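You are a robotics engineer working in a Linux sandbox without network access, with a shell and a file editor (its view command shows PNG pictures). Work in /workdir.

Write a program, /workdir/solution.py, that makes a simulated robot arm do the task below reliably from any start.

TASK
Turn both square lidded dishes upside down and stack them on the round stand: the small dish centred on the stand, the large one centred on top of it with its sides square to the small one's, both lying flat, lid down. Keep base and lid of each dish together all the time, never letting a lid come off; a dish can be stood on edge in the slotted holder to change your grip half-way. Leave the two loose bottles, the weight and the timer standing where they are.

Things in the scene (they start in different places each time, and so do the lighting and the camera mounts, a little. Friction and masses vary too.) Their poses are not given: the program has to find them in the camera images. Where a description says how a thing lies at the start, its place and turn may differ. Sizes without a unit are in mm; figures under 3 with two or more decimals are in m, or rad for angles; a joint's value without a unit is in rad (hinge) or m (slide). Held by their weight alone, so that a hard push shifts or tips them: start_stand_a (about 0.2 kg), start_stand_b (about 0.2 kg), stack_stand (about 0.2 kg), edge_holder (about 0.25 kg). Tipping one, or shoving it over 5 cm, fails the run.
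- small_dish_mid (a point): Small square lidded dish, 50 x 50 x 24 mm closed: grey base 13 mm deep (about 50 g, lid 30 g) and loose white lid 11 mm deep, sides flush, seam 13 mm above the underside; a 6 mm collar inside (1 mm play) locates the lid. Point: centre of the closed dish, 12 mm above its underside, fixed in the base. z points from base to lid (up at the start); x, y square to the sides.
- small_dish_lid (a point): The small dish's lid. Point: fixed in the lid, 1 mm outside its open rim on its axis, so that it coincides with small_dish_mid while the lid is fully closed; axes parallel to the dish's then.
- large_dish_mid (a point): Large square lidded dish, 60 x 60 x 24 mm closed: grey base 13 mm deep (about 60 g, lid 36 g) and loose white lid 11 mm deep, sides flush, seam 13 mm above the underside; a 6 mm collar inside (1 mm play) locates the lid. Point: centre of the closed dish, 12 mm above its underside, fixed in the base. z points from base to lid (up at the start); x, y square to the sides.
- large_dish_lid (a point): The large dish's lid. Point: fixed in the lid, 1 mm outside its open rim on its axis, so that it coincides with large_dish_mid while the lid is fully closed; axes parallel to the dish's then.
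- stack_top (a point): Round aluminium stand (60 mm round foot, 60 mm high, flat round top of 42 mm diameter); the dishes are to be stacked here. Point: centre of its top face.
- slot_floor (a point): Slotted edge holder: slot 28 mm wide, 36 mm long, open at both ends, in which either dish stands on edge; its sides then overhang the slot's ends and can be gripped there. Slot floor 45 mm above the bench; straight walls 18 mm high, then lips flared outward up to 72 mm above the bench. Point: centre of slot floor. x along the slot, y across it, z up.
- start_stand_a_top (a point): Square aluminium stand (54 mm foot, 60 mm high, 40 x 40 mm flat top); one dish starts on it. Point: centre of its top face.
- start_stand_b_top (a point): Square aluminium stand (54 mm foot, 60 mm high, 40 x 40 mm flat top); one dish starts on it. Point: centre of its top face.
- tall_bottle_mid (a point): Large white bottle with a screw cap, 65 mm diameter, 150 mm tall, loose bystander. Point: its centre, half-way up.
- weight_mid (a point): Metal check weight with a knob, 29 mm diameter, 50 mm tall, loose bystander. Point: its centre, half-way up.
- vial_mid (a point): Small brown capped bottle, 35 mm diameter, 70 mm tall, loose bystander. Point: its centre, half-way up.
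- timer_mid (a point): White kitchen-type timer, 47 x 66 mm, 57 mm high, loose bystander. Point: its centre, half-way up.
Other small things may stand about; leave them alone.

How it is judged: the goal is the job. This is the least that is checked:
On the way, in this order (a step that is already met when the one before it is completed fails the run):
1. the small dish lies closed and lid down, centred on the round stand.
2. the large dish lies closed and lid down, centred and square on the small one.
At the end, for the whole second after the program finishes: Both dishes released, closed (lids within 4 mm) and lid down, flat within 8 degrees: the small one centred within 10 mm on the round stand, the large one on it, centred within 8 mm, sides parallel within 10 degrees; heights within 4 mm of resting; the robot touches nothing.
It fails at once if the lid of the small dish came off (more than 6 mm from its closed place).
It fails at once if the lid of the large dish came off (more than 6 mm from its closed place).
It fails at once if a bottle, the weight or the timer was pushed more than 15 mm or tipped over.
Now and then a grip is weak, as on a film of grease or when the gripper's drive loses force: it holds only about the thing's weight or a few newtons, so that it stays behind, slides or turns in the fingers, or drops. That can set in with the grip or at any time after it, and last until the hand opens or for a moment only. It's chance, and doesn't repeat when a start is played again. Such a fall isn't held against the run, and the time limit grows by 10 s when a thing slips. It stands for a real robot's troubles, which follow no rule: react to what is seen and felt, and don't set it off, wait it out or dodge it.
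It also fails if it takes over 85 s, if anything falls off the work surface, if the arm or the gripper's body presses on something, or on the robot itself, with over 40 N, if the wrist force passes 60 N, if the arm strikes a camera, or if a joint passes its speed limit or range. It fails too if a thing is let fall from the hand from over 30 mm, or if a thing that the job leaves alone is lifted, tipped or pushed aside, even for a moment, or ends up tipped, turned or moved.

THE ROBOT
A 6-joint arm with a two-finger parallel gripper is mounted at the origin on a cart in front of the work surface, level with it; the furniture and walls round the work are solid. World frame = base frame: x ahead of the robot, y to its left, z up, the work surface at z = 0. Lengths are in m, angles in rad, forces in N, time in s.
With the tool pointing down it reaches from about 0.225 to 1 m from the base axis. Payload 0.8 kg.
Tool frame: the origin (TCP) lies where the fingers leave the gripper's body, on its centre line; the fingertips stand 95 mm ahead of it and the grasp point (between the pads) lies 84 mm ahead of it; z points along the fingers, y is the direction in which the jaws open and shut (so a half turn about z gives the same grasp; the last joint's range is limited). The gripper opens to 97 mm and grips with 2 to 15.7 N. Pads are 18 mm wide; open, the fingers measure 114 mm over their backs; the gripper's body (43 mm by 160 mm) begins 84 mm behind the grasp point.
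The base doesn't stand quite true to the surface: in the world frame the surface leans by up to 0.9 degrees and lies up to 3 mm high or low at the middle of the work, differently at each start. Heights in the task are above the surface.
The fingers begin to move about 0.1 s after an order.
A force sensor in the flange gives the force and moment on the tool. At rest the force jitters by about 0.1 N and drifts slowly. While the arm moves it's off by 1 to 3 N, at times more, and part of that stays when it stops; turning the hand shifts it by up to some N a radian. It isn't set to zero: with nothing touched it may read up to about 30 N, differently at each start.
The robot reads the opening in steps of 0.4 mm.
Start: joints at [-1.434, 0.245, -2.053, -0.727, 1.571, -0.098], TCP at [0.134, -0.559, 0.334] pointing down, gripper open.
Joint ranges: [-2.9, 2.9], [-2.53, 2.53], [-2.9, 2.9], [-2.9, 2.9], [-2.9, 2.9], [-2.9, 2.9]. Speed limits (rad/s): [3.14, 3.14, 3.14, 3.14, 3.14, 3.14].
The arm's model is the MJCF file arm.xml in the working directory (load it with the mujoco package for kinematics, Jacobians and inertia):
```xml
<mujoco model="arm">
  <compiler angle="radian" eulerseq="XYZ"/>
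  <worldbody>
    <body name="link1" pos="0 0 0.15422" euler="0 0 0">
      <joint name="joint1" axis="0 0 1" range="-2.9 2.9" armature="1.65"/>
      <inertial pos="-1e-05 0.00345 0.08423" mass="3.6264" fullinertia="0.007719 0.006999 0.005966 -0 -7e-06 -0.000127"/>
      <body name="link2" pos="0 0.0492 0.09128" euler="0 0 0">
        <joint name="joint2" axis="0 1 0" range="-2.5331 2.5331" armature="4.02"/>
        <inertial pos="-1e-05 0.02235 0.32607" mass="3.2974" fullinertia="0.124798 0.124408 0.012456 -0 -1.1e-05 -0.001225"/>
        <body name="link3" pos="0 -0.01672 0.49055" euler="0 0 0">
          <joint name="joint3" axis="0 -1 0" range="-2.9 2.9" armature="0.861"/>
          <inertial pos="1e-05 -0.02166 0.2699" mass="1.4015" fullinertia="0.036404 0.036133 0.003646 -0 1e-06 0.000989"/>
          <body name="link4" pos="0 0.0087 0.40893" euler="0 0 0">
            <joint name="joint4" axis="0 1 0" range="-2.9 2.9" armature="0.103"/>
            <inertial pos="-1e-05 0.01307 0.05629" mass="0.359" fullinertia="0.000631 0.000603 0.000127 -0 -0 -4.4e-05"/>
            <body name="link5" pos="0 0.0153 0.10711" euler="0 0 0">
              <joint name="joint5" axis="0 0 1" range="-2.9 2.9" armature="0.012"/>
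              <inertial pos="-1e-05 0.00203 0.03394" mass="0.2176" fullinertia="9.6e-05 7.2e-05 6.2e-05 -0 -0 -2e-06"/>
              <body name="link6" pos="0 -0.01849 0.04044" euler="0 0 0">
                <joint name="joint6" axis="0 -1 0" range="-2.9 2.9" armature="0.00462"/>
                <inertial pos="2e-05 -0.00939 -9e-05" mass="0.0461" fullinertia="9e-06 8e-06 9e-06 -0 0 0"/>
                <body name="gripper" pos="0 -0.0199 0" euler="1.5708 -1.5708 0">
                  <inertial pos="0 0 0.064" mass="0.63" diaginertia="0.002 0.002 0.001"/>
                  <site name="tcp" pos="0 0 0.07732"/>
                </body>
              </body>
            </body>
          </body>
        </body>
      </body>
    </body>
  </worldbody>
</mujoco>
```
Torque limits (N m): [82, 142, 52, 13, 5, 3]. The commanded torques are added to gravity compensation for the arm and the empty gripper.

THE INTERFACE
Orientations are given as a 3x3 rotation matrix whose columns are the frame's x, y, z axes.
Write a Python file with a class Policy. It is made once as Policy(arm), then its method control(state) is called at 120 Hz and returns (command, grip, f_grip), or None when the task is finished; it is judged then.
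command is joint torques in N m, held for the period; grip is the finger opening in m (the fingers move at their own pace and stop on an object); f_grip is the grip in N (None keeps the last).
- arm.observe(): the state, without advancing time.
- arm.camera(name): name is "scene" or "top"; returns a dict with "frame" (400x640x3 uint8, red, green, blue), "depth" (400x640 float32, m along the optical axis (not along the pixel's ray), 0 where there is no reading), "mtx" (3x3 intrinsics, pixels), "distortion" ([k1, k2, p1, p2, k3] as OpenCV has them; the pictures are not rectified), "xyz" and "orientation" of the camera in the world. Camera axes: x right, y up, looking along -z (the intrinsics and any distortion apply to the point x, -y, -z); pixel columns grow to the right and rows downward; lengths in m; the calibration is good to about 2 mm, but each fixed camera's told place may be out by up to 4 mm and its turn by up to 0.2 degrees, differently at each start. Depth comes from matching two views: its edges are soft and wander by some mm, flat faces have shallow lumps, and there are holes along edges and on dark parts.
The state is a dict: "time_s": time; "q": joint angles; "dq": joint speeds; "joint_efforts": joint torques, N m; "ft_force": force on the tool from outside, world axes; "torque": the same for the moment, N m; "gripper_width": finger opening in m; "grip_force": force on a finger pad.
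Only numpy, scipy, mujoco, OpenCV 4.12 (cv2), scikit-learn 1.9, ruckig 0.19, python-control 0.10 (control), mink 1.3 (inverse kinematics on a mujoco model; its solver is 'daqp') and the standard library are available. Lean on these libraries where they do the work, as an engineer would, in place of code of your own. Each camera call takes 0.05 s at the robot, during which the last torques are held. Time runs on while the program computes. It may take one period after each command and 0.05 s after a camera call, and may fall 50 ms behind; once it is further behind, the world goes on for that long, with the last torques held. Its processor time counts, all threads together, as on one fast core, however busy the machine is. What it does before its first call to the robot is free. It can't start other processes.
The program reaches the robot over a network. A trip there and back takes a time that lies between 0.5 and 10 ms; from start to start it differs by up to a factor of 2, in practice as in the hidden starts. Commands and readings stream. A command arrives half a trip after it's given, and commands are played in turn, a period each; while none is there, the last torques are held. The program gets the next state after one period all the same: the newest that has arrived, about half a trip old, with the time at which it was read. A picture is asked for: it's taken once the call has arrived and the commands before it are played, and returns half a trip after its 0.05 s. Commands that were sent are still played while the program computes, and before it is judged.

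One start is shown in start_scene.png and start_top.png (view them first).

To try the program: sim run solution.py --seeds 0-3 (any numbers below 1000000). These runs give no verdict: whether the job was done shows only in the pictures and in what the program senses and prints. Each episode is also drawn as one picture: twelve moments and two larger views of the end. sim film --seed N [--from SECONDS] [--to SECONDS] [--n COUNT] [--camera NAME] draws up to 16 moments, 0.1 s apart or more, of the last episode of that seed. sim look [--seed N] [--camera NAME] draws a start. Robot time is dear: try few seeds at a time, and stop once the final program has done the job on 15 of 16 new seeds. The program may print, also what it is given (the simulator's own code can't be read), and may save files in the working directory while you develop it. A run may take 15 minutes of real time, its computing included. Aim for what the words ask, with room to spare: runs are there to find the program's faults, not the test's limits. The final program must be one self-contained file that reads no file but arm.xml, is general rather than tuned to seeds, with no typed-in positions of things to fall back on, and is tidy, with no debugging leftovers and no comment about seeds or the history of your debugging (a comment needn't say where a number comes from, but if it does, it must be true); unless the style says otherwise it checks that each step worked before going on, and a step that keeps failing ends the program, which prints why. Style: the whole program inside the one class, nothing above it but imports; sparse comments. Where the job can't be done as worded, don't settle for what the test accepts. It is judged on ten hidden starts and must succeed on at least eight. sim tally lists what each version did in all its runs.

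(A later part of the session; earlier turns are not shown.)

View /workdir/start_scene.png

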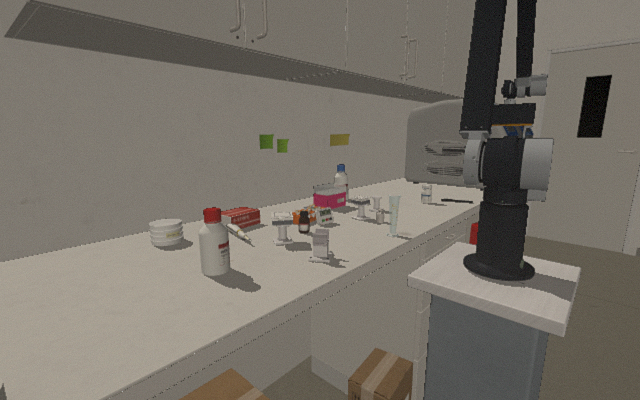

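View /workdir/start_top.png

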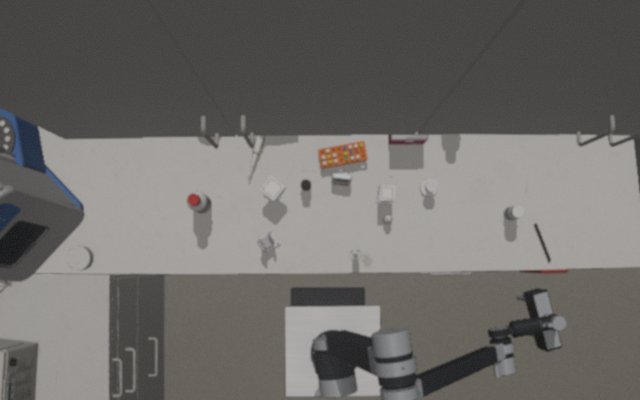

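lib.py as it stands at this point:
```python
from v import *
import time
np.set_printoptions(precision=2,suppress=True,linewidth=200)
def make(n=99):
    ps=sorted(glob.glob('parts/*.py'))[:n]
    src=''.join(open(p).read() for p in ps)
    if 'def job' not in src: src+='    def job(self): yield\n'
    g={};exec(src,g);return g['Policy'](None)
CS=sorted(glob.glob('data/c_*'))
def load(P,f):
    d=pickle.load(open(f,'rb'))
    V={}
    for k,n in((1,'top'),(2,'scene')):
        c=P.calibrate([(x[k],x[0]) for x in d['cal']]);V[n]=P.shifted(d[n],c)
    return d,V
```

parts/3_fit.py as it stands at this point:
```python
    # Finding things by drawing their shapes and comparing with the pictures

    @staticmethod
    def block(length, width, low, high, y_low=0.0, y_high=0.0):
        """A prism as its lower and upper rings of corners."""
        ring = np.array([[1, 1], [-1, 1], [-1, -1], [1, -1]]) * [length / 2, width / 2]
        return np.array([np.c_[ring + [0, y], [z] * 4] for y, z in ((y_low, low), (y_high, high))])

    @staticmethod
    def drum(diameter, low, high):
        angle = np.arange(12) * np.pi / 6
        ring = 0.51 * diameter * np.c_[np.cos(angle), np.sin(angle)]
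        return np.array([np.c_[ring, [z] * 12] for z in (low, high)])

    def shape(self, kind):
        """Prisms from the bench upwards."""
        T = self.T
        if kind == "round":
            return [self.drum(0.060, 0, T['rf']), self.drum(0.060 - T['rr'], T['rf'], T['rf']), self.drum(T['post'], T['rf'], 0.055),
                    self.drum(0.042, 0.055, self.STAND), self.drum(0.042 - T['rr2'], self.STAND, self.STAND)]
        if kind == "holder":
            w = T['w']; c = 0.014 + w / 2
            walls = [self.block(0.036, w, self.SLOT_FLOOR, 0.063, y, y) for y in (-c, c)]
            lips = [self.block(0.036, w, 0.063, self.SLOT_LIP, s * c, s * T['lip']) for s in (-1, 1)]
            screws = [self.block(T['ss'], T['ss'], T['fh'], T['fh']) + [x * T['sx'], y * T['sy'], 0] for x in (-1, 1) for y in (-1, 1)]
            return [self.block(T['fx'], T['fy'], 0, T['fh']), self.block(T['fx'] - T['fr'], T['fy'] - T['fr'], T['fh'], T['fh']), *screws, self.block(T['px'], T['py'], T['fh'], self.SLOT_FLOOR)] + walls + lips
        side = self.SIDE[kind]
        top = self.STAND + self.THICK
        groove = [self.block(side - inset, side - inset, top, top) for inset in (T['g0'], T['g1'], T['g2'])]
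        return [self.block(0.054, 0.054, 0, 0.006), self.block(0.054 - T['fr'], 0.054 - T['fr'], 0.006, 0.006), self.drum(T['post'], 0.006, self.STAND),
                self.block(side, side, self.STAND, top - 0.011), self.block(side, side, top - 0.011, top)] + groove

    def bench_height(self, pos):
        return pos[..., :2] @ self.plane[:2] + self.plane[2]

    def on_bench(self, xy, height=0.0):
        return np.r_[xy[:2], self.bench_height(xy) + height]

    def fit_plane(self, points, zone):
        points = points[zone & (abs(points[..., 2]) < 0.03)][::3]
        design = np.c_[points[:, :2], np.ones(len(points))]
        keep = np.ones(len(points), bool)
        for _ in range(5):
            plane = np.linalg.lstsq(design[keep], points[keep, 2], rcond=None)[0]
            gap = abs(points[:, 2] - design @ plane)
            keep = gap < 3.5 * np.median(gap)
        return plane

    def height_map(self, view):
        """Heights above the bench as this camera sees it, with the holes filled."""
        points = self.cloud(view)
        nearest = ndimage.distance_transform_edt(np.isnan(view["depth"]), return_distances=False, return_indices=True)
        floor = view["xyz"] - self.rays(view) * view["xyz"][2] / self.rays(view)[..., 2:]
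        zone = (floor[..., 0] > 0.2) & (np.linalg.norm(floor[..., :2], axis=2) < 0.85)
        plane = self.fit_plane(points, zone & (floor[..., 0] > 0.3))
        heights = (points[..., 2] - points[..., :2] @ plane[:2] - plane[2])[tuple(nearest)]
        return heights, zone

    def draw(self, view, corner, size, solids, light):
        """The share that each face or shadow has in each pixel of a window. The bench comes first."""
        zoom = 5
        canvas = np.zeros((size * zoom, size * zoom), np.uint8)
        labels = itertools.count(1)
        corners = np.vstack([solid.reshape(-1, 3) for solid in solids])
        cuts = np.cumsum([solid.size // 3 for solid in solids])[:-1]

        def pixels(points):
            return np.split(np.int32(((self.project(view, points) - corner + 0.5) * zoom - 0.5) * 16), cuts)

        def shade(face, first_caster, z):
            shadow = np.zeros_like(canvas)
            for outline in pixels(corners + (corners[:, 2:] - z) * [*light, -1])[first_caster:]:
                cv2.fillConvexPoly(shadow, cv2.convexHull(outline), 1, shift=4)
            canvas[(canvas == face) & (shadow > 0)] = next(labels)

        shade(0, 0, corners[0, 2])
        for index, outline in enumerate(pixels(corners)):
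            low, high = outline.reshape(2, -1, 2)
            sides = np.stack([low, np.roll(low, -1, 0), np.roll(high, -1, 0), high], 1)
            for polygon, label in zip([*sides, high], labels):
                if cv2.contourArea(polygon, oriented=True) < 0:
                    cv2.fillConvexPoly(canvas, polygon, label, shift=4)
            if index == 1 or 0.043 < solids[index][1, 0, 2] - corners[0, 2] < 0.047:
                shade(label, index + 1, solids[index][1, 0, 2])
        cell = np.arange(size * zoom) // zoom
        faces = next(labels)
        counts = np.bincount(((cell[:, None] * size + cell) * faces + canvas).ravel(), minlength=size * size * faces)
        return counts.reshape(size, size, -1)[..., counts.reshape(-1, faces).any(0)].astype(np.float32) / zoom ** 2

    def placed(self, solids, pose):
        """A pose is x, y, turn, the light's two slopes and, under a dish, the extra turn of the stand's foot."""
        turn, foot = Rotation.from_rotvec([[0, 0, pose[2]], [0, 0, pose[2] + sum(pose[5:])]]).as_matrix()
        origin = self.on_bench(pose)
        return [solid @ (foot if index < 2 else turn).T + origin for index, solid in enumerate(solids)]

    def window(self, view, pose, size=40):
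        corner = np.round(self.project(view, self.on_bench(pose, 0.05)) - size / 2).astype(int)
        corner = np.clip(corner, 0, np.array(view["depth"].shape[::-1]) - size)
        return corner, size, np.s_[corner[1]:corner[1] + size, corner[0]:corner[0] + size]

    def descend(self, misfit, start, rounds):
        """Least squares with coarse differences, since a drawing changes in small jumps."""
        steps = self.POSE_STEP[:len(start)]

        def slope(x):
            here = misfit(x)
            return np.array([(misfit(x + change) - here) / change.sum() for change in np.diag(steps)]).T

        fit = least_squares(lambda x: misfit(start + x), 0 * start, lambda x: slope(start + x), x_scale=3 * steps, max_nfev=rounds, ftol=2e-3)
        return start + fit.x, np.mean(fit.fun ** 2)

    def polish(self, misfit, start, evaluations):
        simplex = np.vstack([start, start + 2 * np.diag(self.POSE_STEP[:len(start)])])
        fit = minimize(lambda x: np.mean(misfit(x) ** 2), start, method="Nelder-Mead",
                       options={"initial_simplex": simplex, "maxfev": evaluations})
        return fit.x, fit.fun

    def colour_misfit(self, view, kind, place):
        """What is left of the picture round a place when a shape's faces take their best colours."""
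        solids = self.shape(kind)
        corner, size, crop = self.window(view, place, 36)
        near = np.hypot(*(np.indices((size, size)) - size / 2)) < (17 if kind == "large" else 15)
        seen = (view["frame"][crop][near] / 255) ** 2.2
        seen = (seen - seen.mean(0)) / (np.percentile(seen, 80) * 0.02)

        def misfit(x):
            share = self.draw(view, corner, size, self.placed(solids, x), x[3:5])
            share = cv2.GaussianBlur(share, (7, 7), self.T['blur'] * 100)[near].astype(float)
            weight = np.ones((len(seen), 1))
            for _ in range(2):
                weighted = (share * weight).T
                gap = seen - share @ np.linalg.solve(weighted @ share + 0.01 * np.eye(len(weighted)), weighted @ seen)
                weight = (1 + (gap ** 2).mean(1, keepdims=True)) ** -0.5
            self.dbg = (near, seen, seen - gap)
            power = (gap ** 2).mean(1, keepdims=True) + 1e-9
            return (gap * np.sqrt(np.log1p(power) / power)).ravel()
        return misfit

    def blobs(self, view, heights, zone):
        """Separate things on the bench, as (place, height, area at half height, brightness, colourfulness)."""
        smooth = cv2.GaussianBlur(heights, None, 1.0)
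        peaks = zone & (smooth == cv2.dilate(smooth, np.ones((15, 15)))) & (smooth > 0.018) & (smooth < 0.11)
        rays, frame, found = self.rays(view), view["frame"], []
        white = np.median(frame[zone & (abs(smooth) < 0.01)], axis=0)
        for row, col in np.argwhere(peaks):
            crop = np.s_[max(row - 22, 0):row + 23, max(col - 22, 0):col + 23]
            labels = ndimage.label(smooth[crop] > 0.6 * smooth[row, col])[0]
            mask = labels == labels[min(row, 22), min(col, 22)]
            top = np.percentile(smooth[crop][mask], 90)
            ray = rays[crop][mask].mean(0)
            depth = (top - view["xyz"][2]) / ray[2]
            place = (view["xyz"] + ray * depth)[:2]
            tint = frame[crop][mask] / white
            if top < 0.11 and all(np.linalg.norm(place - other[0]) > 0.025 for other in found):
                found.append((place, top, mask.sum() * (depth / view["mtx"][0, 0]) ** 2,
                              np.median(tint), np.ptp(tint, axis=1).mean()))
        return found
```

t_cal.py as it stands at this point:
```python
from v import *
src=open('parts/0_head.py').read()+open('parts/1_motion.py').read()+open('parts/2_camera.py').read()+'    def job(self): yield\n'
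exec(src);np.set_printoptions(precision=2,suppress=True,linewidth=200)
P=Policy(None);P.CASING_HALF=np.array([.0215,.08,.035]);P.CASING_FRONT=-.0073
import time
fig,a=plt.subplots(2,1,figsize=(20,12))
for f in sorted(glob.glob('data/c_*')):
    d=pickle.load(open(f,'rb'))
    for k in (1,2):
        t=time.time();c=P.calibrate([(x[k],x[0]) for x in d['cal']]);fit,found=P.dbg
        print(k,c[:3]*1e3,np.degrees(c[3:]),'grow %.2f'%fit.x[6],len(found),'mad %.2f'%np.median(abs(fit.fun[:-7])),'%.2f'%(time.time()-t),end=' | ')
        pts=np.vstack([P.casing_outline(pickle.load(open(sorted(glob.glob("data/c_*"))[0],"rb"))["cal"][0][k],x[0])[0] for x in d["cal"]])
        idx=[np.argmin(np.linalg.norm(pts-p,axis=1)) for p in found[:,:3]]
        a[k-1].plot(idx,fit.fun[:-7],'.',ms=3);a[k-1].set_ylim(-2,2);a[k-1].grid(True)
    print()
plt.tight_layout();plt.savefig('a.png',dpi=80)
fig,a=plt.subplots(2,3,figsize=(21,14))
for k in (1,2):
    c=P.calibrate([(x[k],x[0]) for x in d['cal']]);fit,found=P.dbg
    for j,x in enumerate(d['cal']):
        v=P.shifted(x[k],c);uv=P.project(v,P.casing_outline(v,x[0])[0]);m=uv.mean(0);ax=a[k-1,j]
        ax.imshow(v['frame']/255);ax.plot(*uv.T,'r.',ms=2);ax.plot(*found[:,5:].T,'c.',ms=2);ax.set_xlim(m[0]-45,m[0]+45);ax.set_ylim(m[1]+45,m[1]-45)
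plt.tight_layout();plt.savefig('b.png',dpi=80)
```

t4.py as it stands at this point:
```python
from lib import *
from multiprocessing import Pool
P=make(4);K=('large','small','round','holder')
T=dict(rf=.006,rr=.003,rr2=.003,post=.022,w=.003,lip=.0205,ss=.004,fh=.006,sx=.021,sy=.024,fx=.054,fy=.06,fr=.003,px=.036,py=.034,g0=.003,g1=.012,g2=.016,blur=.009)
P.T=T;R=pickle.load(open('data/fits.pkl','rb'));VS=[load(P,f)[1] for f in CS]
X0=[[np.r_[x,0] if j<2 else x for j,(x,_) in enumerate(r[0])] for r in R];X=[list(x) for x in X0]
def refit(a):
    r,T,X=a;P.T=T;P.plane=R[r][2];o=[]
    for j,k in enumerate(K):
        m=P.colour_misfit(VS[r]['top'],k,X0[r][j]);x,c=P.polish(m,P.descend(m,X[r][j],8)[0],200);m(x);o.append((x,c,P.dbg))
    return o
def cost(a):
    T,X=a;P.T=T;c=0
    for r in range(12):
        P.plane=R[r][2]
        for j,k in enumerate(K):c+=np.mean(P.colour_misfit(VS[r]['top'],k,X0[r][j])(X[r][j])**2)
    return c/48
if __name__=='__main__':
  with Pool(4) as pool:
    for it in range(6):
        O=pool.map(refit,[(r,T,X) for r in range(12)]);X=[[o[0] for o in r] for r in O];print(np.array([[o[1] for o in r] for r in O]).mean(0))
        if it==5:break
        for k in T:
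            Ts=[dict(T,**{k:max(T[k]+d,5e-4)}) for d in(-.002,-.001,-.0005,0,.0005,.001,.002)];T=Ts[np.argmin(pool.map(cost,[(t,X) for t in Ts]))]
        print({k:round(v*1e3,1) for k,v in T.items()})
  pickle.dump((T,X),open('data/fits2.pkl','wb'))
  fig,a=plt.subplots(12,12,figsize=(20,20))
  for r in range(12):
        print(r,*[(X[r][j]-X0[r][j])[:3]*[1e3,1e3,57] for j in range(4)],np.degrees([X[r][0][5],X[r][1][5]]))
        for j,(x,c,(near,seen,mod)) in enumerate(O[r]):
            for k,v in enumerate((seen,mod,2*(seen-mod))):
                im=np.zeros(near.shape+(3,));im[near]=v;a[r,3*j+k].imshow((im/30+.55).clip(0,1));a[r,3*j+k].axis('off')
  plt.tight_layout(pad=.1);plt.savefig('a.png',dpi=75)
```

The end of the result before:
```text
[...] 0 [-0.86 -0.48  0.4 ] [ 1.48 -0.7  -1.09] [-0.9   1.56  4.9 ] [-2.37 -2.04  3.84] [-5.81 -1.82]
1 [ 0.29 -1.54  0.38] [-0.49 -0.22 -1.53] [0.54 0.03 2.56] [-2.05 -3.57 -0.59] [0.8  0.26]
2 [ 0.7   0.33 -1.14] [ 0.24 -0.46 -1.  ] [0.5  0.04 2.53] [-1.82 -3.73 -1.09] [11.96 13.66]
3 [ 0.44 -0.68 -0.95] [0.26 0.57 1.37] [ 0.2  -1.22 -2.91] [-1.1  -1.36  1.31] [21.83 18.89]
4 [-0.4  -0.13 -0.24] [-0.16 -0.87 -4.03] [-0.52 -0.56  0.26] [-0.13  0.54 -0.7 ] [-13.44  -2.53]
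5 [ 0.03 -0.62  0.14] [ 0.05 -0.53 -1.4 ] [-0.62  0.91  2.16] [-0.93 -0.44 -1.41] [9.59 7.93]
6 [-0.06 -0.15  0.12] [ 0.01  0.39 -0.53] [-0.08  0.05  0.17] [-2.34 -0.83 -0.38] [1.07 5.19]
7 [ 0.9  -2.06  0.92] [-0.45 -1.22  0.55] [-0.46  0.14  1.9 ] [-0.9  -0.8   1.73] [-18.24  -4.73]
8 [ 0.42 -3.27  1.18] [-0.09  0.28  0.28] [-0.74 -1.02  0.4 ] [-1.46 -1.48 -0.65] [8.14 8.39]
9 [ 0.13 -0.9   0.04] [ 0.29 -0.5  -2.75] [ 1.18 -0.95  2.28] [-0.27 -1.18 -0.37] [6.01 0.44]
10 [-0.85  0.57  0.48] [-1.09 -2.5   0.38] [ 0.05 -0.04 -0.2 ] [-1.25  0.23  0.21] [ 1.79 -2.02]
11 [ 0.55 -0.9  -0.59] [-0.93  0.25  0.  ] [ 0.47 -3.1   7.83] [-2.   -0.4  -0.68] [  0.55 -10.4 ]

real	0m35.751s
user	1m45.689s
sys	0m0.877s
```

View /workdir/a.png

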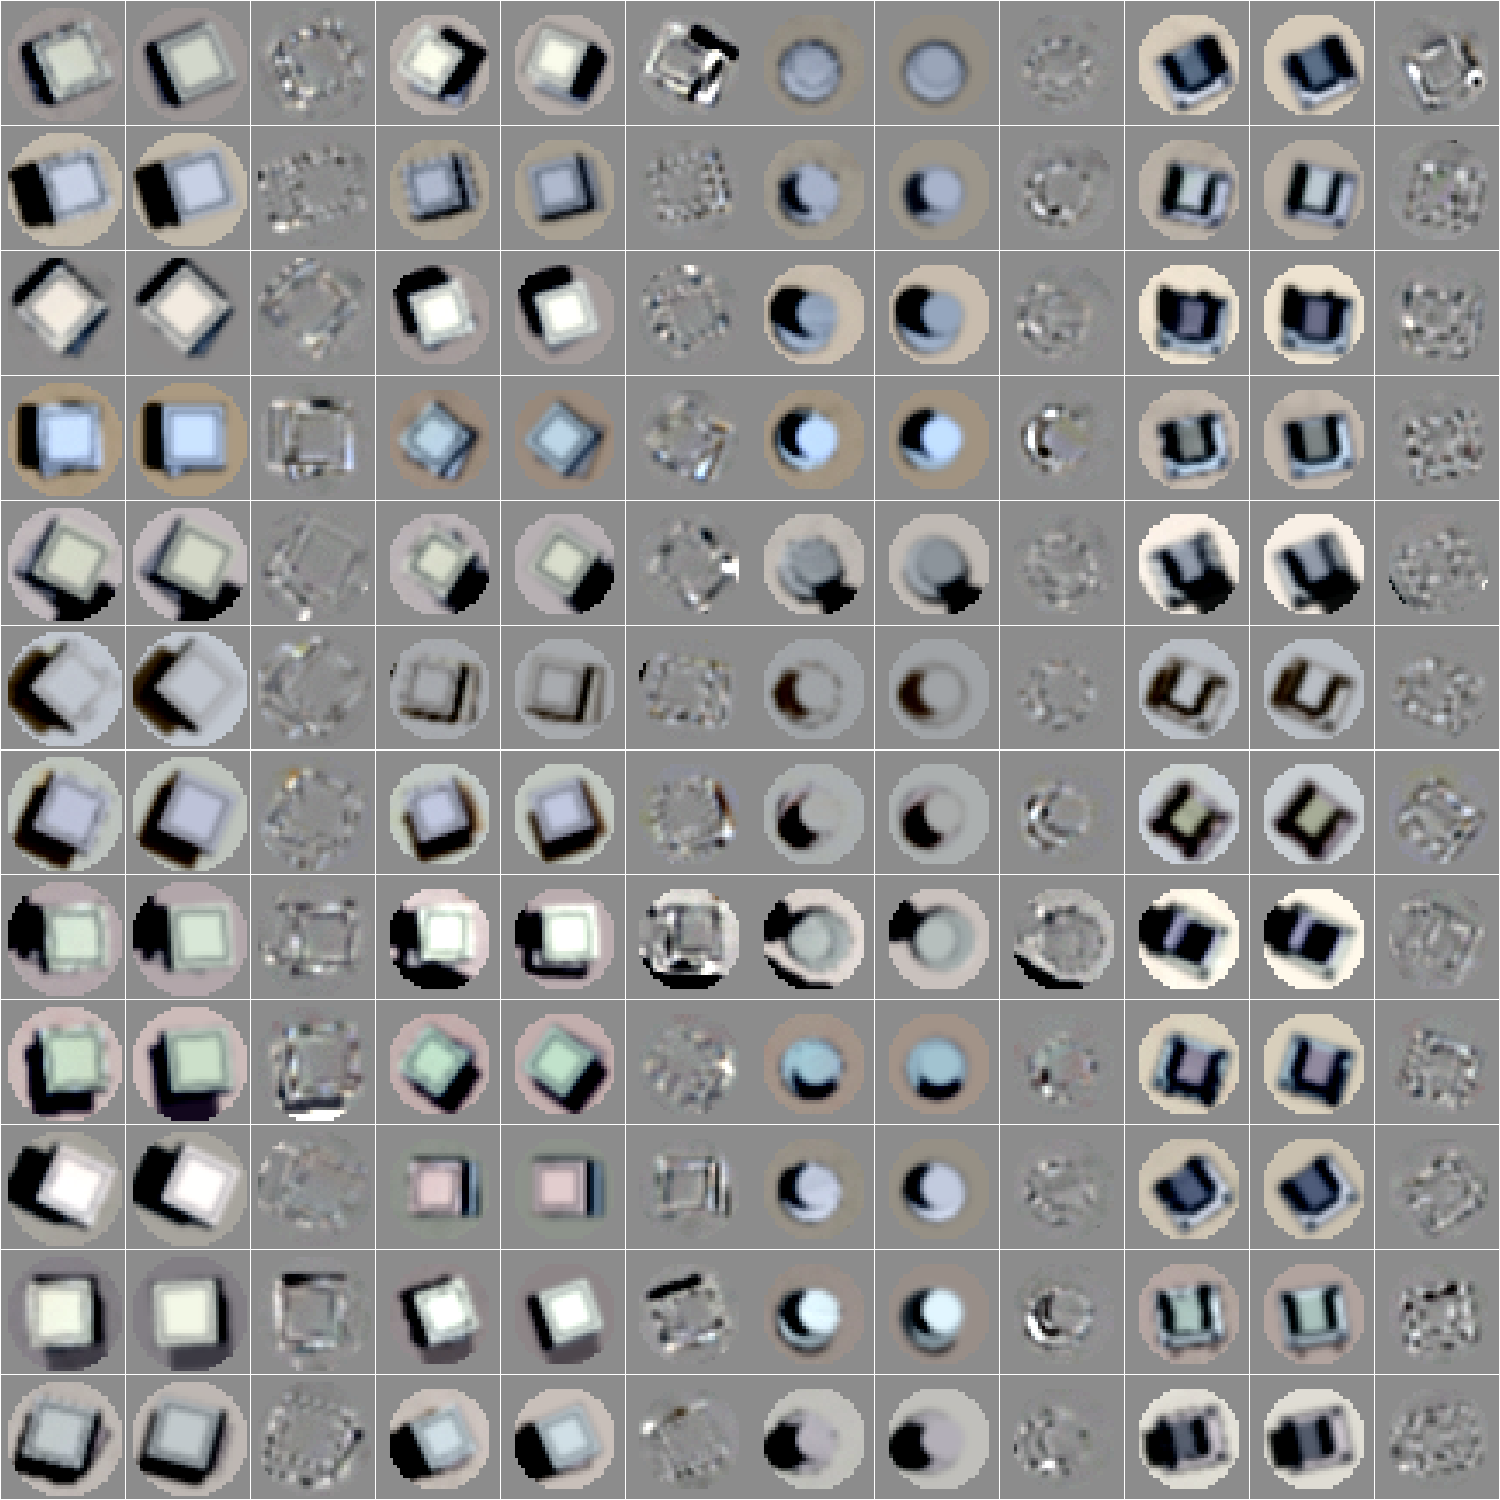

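```bash
cd /workdir; python - <<'E'
s=open('parts/3_fit.py').read()
a=s.index("    def shape");b=s.index("    def bench_height")
s=s[:a]+'''    def shape(self, kind):
        """Prisms in drawing order; those of no height are bevels, grooves and screw heads."""
        foot, top = 0.006, self.STAND + self.THICK
        if kind == "round":
            return [self.drum(0.060, 0, foot), self.drum(0.058, foot, foot), self.drum(0.024, foot, 0.055),
                    self.drum(0.042, 0.055, self.STAND), self.drum(0.041, self.STAND, self.STAND)]
        if kind == "holder":
            screws = [self.block(0.006, 0.006, foot, foot) + [x, y, 0]
                      for x in (-0.0215, 0.0215) for y in (-0.0235, 0.0235)]
            walls = [self.block(0.036, 0.004, self.SLOT_FLOOR, 0.063, y, y) for y in (-0.016, 0.016)]
            lips = [self.block(0.036, 0.004, 0.063, self.SLOT_LIP, s * 0.016, s * 0.0205) for s in (-1, 1)]
            return [self.block(0.054, 0.062, 0, foot), self.block(0.051, 0.059, foot, foot), *screws,
                    self.block(0.035, 0.030, foot, self.SLOT_FLOOR), *walls, *lips]
        side = self.SIDE[kind]
        grooves = [self.block(side - inset, side - inset, top, top) for inset in (0.003, 0.012, 0.016)]
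        return [self.block(0.054, 0.054, 0, foot), self.block(0.051, 0.051, foot, foot),
                self.drum(0.024, foot, self.STAND), self.block(side, side, self.STAND, top - 0.011),
                self.block(side, side, top - 0.011, top), *grooves]

'''+s[b:]
s=s.replace("self.T['blur'] * 100","0.95").replace("0.043 < solids[index][1, 0, 2] - corners[0, 2] < 0.047","np.isclose(solids[index][1, 0, 2] - corners[0, 2], self.SLOT_FLOOR)")
s+='''    def best_pose(self, view, kind, place, light):
        misfit = self.colour_misfit(view, kind, place)
        span, count, tries = {"round": (0, 1, 1), "holder": (np.pi, 12, 4)}.get(kind, (np.pi / 2, 6, 3))
        starts = [np.r_[place[:2], turn, light] for turn in np.arange(count) * span / count]
        starts.sort(key=lambda x: np.sum(misfit(x) ** 2))
        return min((self.descend(misfit, x, 7) for x in starts[:tries]), key=lambda fit: fit[1])

    def find_things(self, view):
        """Poses of the two dishes, the round stand and the holder."""
        blobs = [blob for blob in self.blobs(view, *self.height_map(view)) if blob[3] > 0.5 and blob[4] < 0.25]
        if len(blobs) < len(self.LOOKS):
            raise self.Failure("too few things are seen on the bench")
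        unlike = np.array([[((top - height) / 0.004) ** 2 + ((area ** 0.5 - width) / 0.003) ** 2
                            for _, top, area, _, _ in blobs] for height, width in self.LOOKS.values()])
        kinds = list(self.LOOKS)
        likeliest = dict(zip(kinds, (blobs[i][0] for i in linear_sum_assignment(unlike)[1])))

        hidden = (likeliest["large"] - view["xyz"][:2]) / view["xyz"][2]
        casters = [(self.colour_misfit(view, kind, likeliest[kind]),
                    self.best_pose(view, kind, likeliest[kind], hidden)[0][:3]) for kind in ("small", "large")]
        light = np.zeros(2)
        for step, count in ((0.3, 3), (0.12, 1)):
            grid = light + step * np.array(list(itertools.product(range(-count, count + 1), repeat=2)))
            light = min(grid, key=lambda slope: sum(np.sum(misfit(np.r_[x, slope]) ** 2) for misfit, x in casters))

        cost, poses = np.full(unlike.shape, 100.0), {}
        for row, col in np.argwhere(unlike < unlike.min(1, keepdims=True) + 16):
            poses[row, col], left = self.best_pose(view, kinds[row], blobs[col][0], light)
            cost[row, col] = left + 0.04 * unlike[row, col]
        self.dbg2 = (cost, light)
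        things = {}
        for row, col in zip(*linear_sum_assignment(cost)):
            kind = kinds[row]
            if cost[row, col] > 3.5:
                raise self.Failure(f"nothing on the bench looks like the '{kind}' shape")
            pose = np.r_[poses[row, col], 0] if kind in self.SIDE else poses[row, col]
            misfit = self.colour_misfit(view, kind, pose)
            things[kind] = self.polish(misfit, self.descend(misfit, pose, 8)[0], 150 if kind == "holder" else 80)[0]
        return things

'''
open('parts/3_fit.py','w').write(s)
s=open('parts/0_head.py').read()
s=s.replace("    COULOMB =","""    # Height and width of each thing's blob in the top camera's smoothed depth.
    LOOKS = {"small": (0.083, 0.045), "large": (0.083, 0.056), "round": (0.056, 0.033), "holder": (0.046, 0.040)}
    COULOMB =""")
open('parts/0_head.py','w').write(s)
E
cat > t5.py <<'E'
from lib import *
from multiprocessing import Pool
P=make(4);K=('large','small','round','holder');X=pickle.load(open('data/fits2.pkl','rb'))[1]
def old(f):
    d=pickle.load(open(f,'rb'))
    class A:
        def camera(s,n):return d[n].pop()
    P.arm=A();return {n:P.snapshot(n,4) for n in('top','scene')}
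def work(r):
    V=load(P,CS[r])[1] if r<12 else old(sorted(glob.glob('data/cap*'))[r-12])
    pts=P.cloud(V['scene']);P.plane=P.fit_plane(pts,(pts[...,0]>.3)&(pts[...,0]<.7)&(abs(pts[...,1])<.6))
    t=time.time();T=P.find_things(V['top']);t=time.time()-t;c,l=P.dbg2
    txt='%d t %.1f %s %s'%(r,t,l,[np.sort(x[x<50]) for x in c])
    if r<12:txt+='\n     '+' '.join(str(np.r_[(T[k]-X[r][j])[:2]*1e3,(np.degrees(T[k][2]-X[r][j][2])+45)%90-45]) for j,k in enumerate(K))
    o=[]
    for k in K:
        for n in('top','scene'):
            uv=[P.project(V[n],s) for s in P.placed(P.shape(k),T[k])];c=np.vstack([u.reshape(-1,2) for u in uv]);w=20 if n=='top' else 28
            c=((c.max(0)+c.min(0))/2-w).astype(int);z=120/w
            im=cv2.resize(V[n]['frame'][c[1]:c[1]+2*w,c[0]:c[0]+2*w].astype('u1'),(240,240),interpolation=cv2.INTER_CUBIC)
            for i,u in enumerate(uv):
                if i in ((0,4) if k in P.SIDE else (0,3) if k=='round' else (0,9,10)):cv2.polylines(im,[np.int32(((u[1]-c+.5)*z-.5)*16)],1,(255,0,0),1,16,4)
            o.append(im)
    return txt,np.hstack(o),(T,P.plane)
if __name__=='__main__':
    R=Pool(4).map(work,range(20))
    for r in R:print(r[0].replace('array',''))
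    pickle.dump([r[2] for r in R],open('data/things.pkl','wb'))
    cv2.imwrite('a.png',np.vstack([r[1] for r in R[:8]])[...,::-1]);cv2.imwrite('b.png',np.vstack([r[1] for r in R[12:]])[...,::-1])
E
OMP_NUM_THREADS=1 python t5.py
```

View /workdir/a.png

```text
0 t 2.3 [ 0.78 -1.02] [([1.35, 2.29]), ([0.67]), ([0.35, 2.37]), ([0.7 , 1.  , 2.05])]
     [ 0.8   0.02 -1.42] [ -2.58   2.13 -10.89] [ 0.33  0.06 -3.37] [-0.48  0.66  0.27]
1 t 2.6 [0.   0.12] [([0.44, 1.45, 2.05]), ([0.52, 1.49]), ([0.3 , 2.17, 3.61]), ([1.01, 1.42, 2.79])]
     [ 0.21 -0.08  0.32] [ 0.35  0.18 -0.17] [ 1.43  0.18 -0.5 ] [ 0.04 -0.11  0.39]
2 t 2.9 [0.48 0.18] [([1.2 , 1.54, 2.71]), ([0.88]), ([0.72, 2.66, 3.02]), ([1.41, 1.47, 2.02])]
     [-0.01  0.04  2.21] [-0.01 -0.22  1.54] [ 0.12  0.45 -2.96] [ 0.22  1.35 -0.24]
3 t 2.8 [0.9  1.02] [([0.61, 1.53, 2.  ]), ([1.01, 1.52]), ([0.85, 1.82, 2.87]), ([0.69, 1.21, 1.72])]
     [-1.66  0.97  1.37] [-0.41  0.26 -0.52] [-0.21  0.   -0.38] [-0.05  0.07  0.15]
4 t 3.0 [-0.6  -0.72] [([0.77, 2.23]), ([0.58, 1.61]), ([0.36, 2.46, 4.45]), ([0.61, 1.35, 3.56])]
     [0.32 0.12 0.14] [0.17 0.06 0.75] [-0.09  0.11 -3.05] [-0.1   0.06 -0.14]
5 t 2.8 [0.   0.12] [([0.5 , 1.55, 2.43]), ([0.7 , 1.71]), ([0.29, 2.32, 2.5 ]), ([0.41, 1.16, 1.99])]
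     [-0.37  0.16 -0.8 ] [0.02 0.4  0.12] [-0.24  0.04 -6.17] [-0.16 -0.04 -0.35]
6 t 2.7 [-1.02  1.02] [([0.98, 1.7 ]), ([0.72, 1.93]), ([0.83, 2.49, 2.55]), ([0.78, 0.95, 1.95])]
     [-0.04 -0.3   0.46] [-0.82 -0.21  0.58] [-1.82 -0.54 -2.26] [-1.53  0.84  0.85]
7 t 2.5 [0.42 0.9 ] [([1.36, 1.79, 2.37]), ([0.78, 3.65]), ([1.51, 2.52, 3.67]), ([0.53, 2.54, 2.56])]
     [-0.99  0.39 -1.63] [ -80.64 -453.61   10.77] [-0.15 -0.17  0.73] [-0.08  0.35 -0.04]
8 t 2.7 [-1.02 -0.12] [([0.96, 2.03, 2.19]), ([1.46, 1.94]), ([0.63, 2.65, 3.72]), ([0.65, 1.1 , 2.66])]
     [-0.11  0.34 -0.75] [-0.29 -0.38  0.26] [0.78 0.72 4.43] [ 0.03  0.11 -0.34]
9 t 2.6 [0.3 0.6] [([0.84, 1.25, 2.19]), ([0.39, 1.23]), ([0.63, 2.05, 3.49]), ([0.52, 2.6 ])]
     [-0.3   0.41 -0.16] [ 0.28 -0.48  0.  ] [-1.19  0.53 -1.22] [-0.24 -0.05 -0.12]
10 t 2.5 [-0.3  0. ] [([1.17, 1.35, 2.17]), ([0.69, 1.75]), ([0.86, 2.27, 2.96]), ([0.74, 2.37])]
     [ 0.4  -0.07 -0.04] [ 0.24 -0.7  -1.22] [-0.14 -0.81  5.97] [ 0.08 -0.36  0.03]
11 t 2.5 [-0.12  0.3 ] [([0.59, 1.74]), ([0.58]), ([0.42, 1.97, 3.1 ]), ([0.61, 1.35, 2.15])]
     [0.01 0.16 0.06] [ 0.21 -0.09 -0.37] [-0.58  1.93 -8.65] [ 0.22 -0.01 -0.17]
12 t 2.8 [ 0.   -0.18] [([0.88, 1.59, 1.82]), ([0.6 , 2.04]), ([0.73, 2.6 , 4.52]), ([1.15, 1.42, 3.7 ])]
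13 t 2.4 [-0.18  0.18] [([0.7 , 1.94, 2.39]), ([0.86]), ([0.59, 2.37, 4.08]), ([0.91, 3.21])]
14 t 2.5 [-0.72 -1.02] [([0.81, 2.52]), ([0.91, 1.42]), ([0.76, 2.19, 3.93]), ([1.15, 1.29, 3.05])]
15 t 2.9 [0.3 0. ] [([0.78, 1.22, 2.25]), ([0.56]), ([0.42, 2.18]), ([0.59, 0.98, 2.58])]
16 t 2.6 [ 0.  -0.6] [([0.64, 1.11, 2.26]), ([0.37]), ([0.89, 2.36, 3.47]), ([1.82, 2.13, 2.16])]
17 t 2.7 [0.3  0.78] [([0.67, 1.87, 2.08]), ([0.99]), ([0.62, 2.19, 2.67]), ([0.98, 1.58])]
18 t 2.8 [-0.18  0.  ] [([0.79, 1.29, 1.97]), ([0.5 , 2.15]), ([0.51, 1.95, 3.73]), ([0.37, 1.14, 2.91])]
19 t 2.3 [-0.12  0.  ] [([1.18]), ([1.1 , 2.09]), ([0.88, 2.55, 3.01, 4.64]), ([1.65, 3.61])]
```

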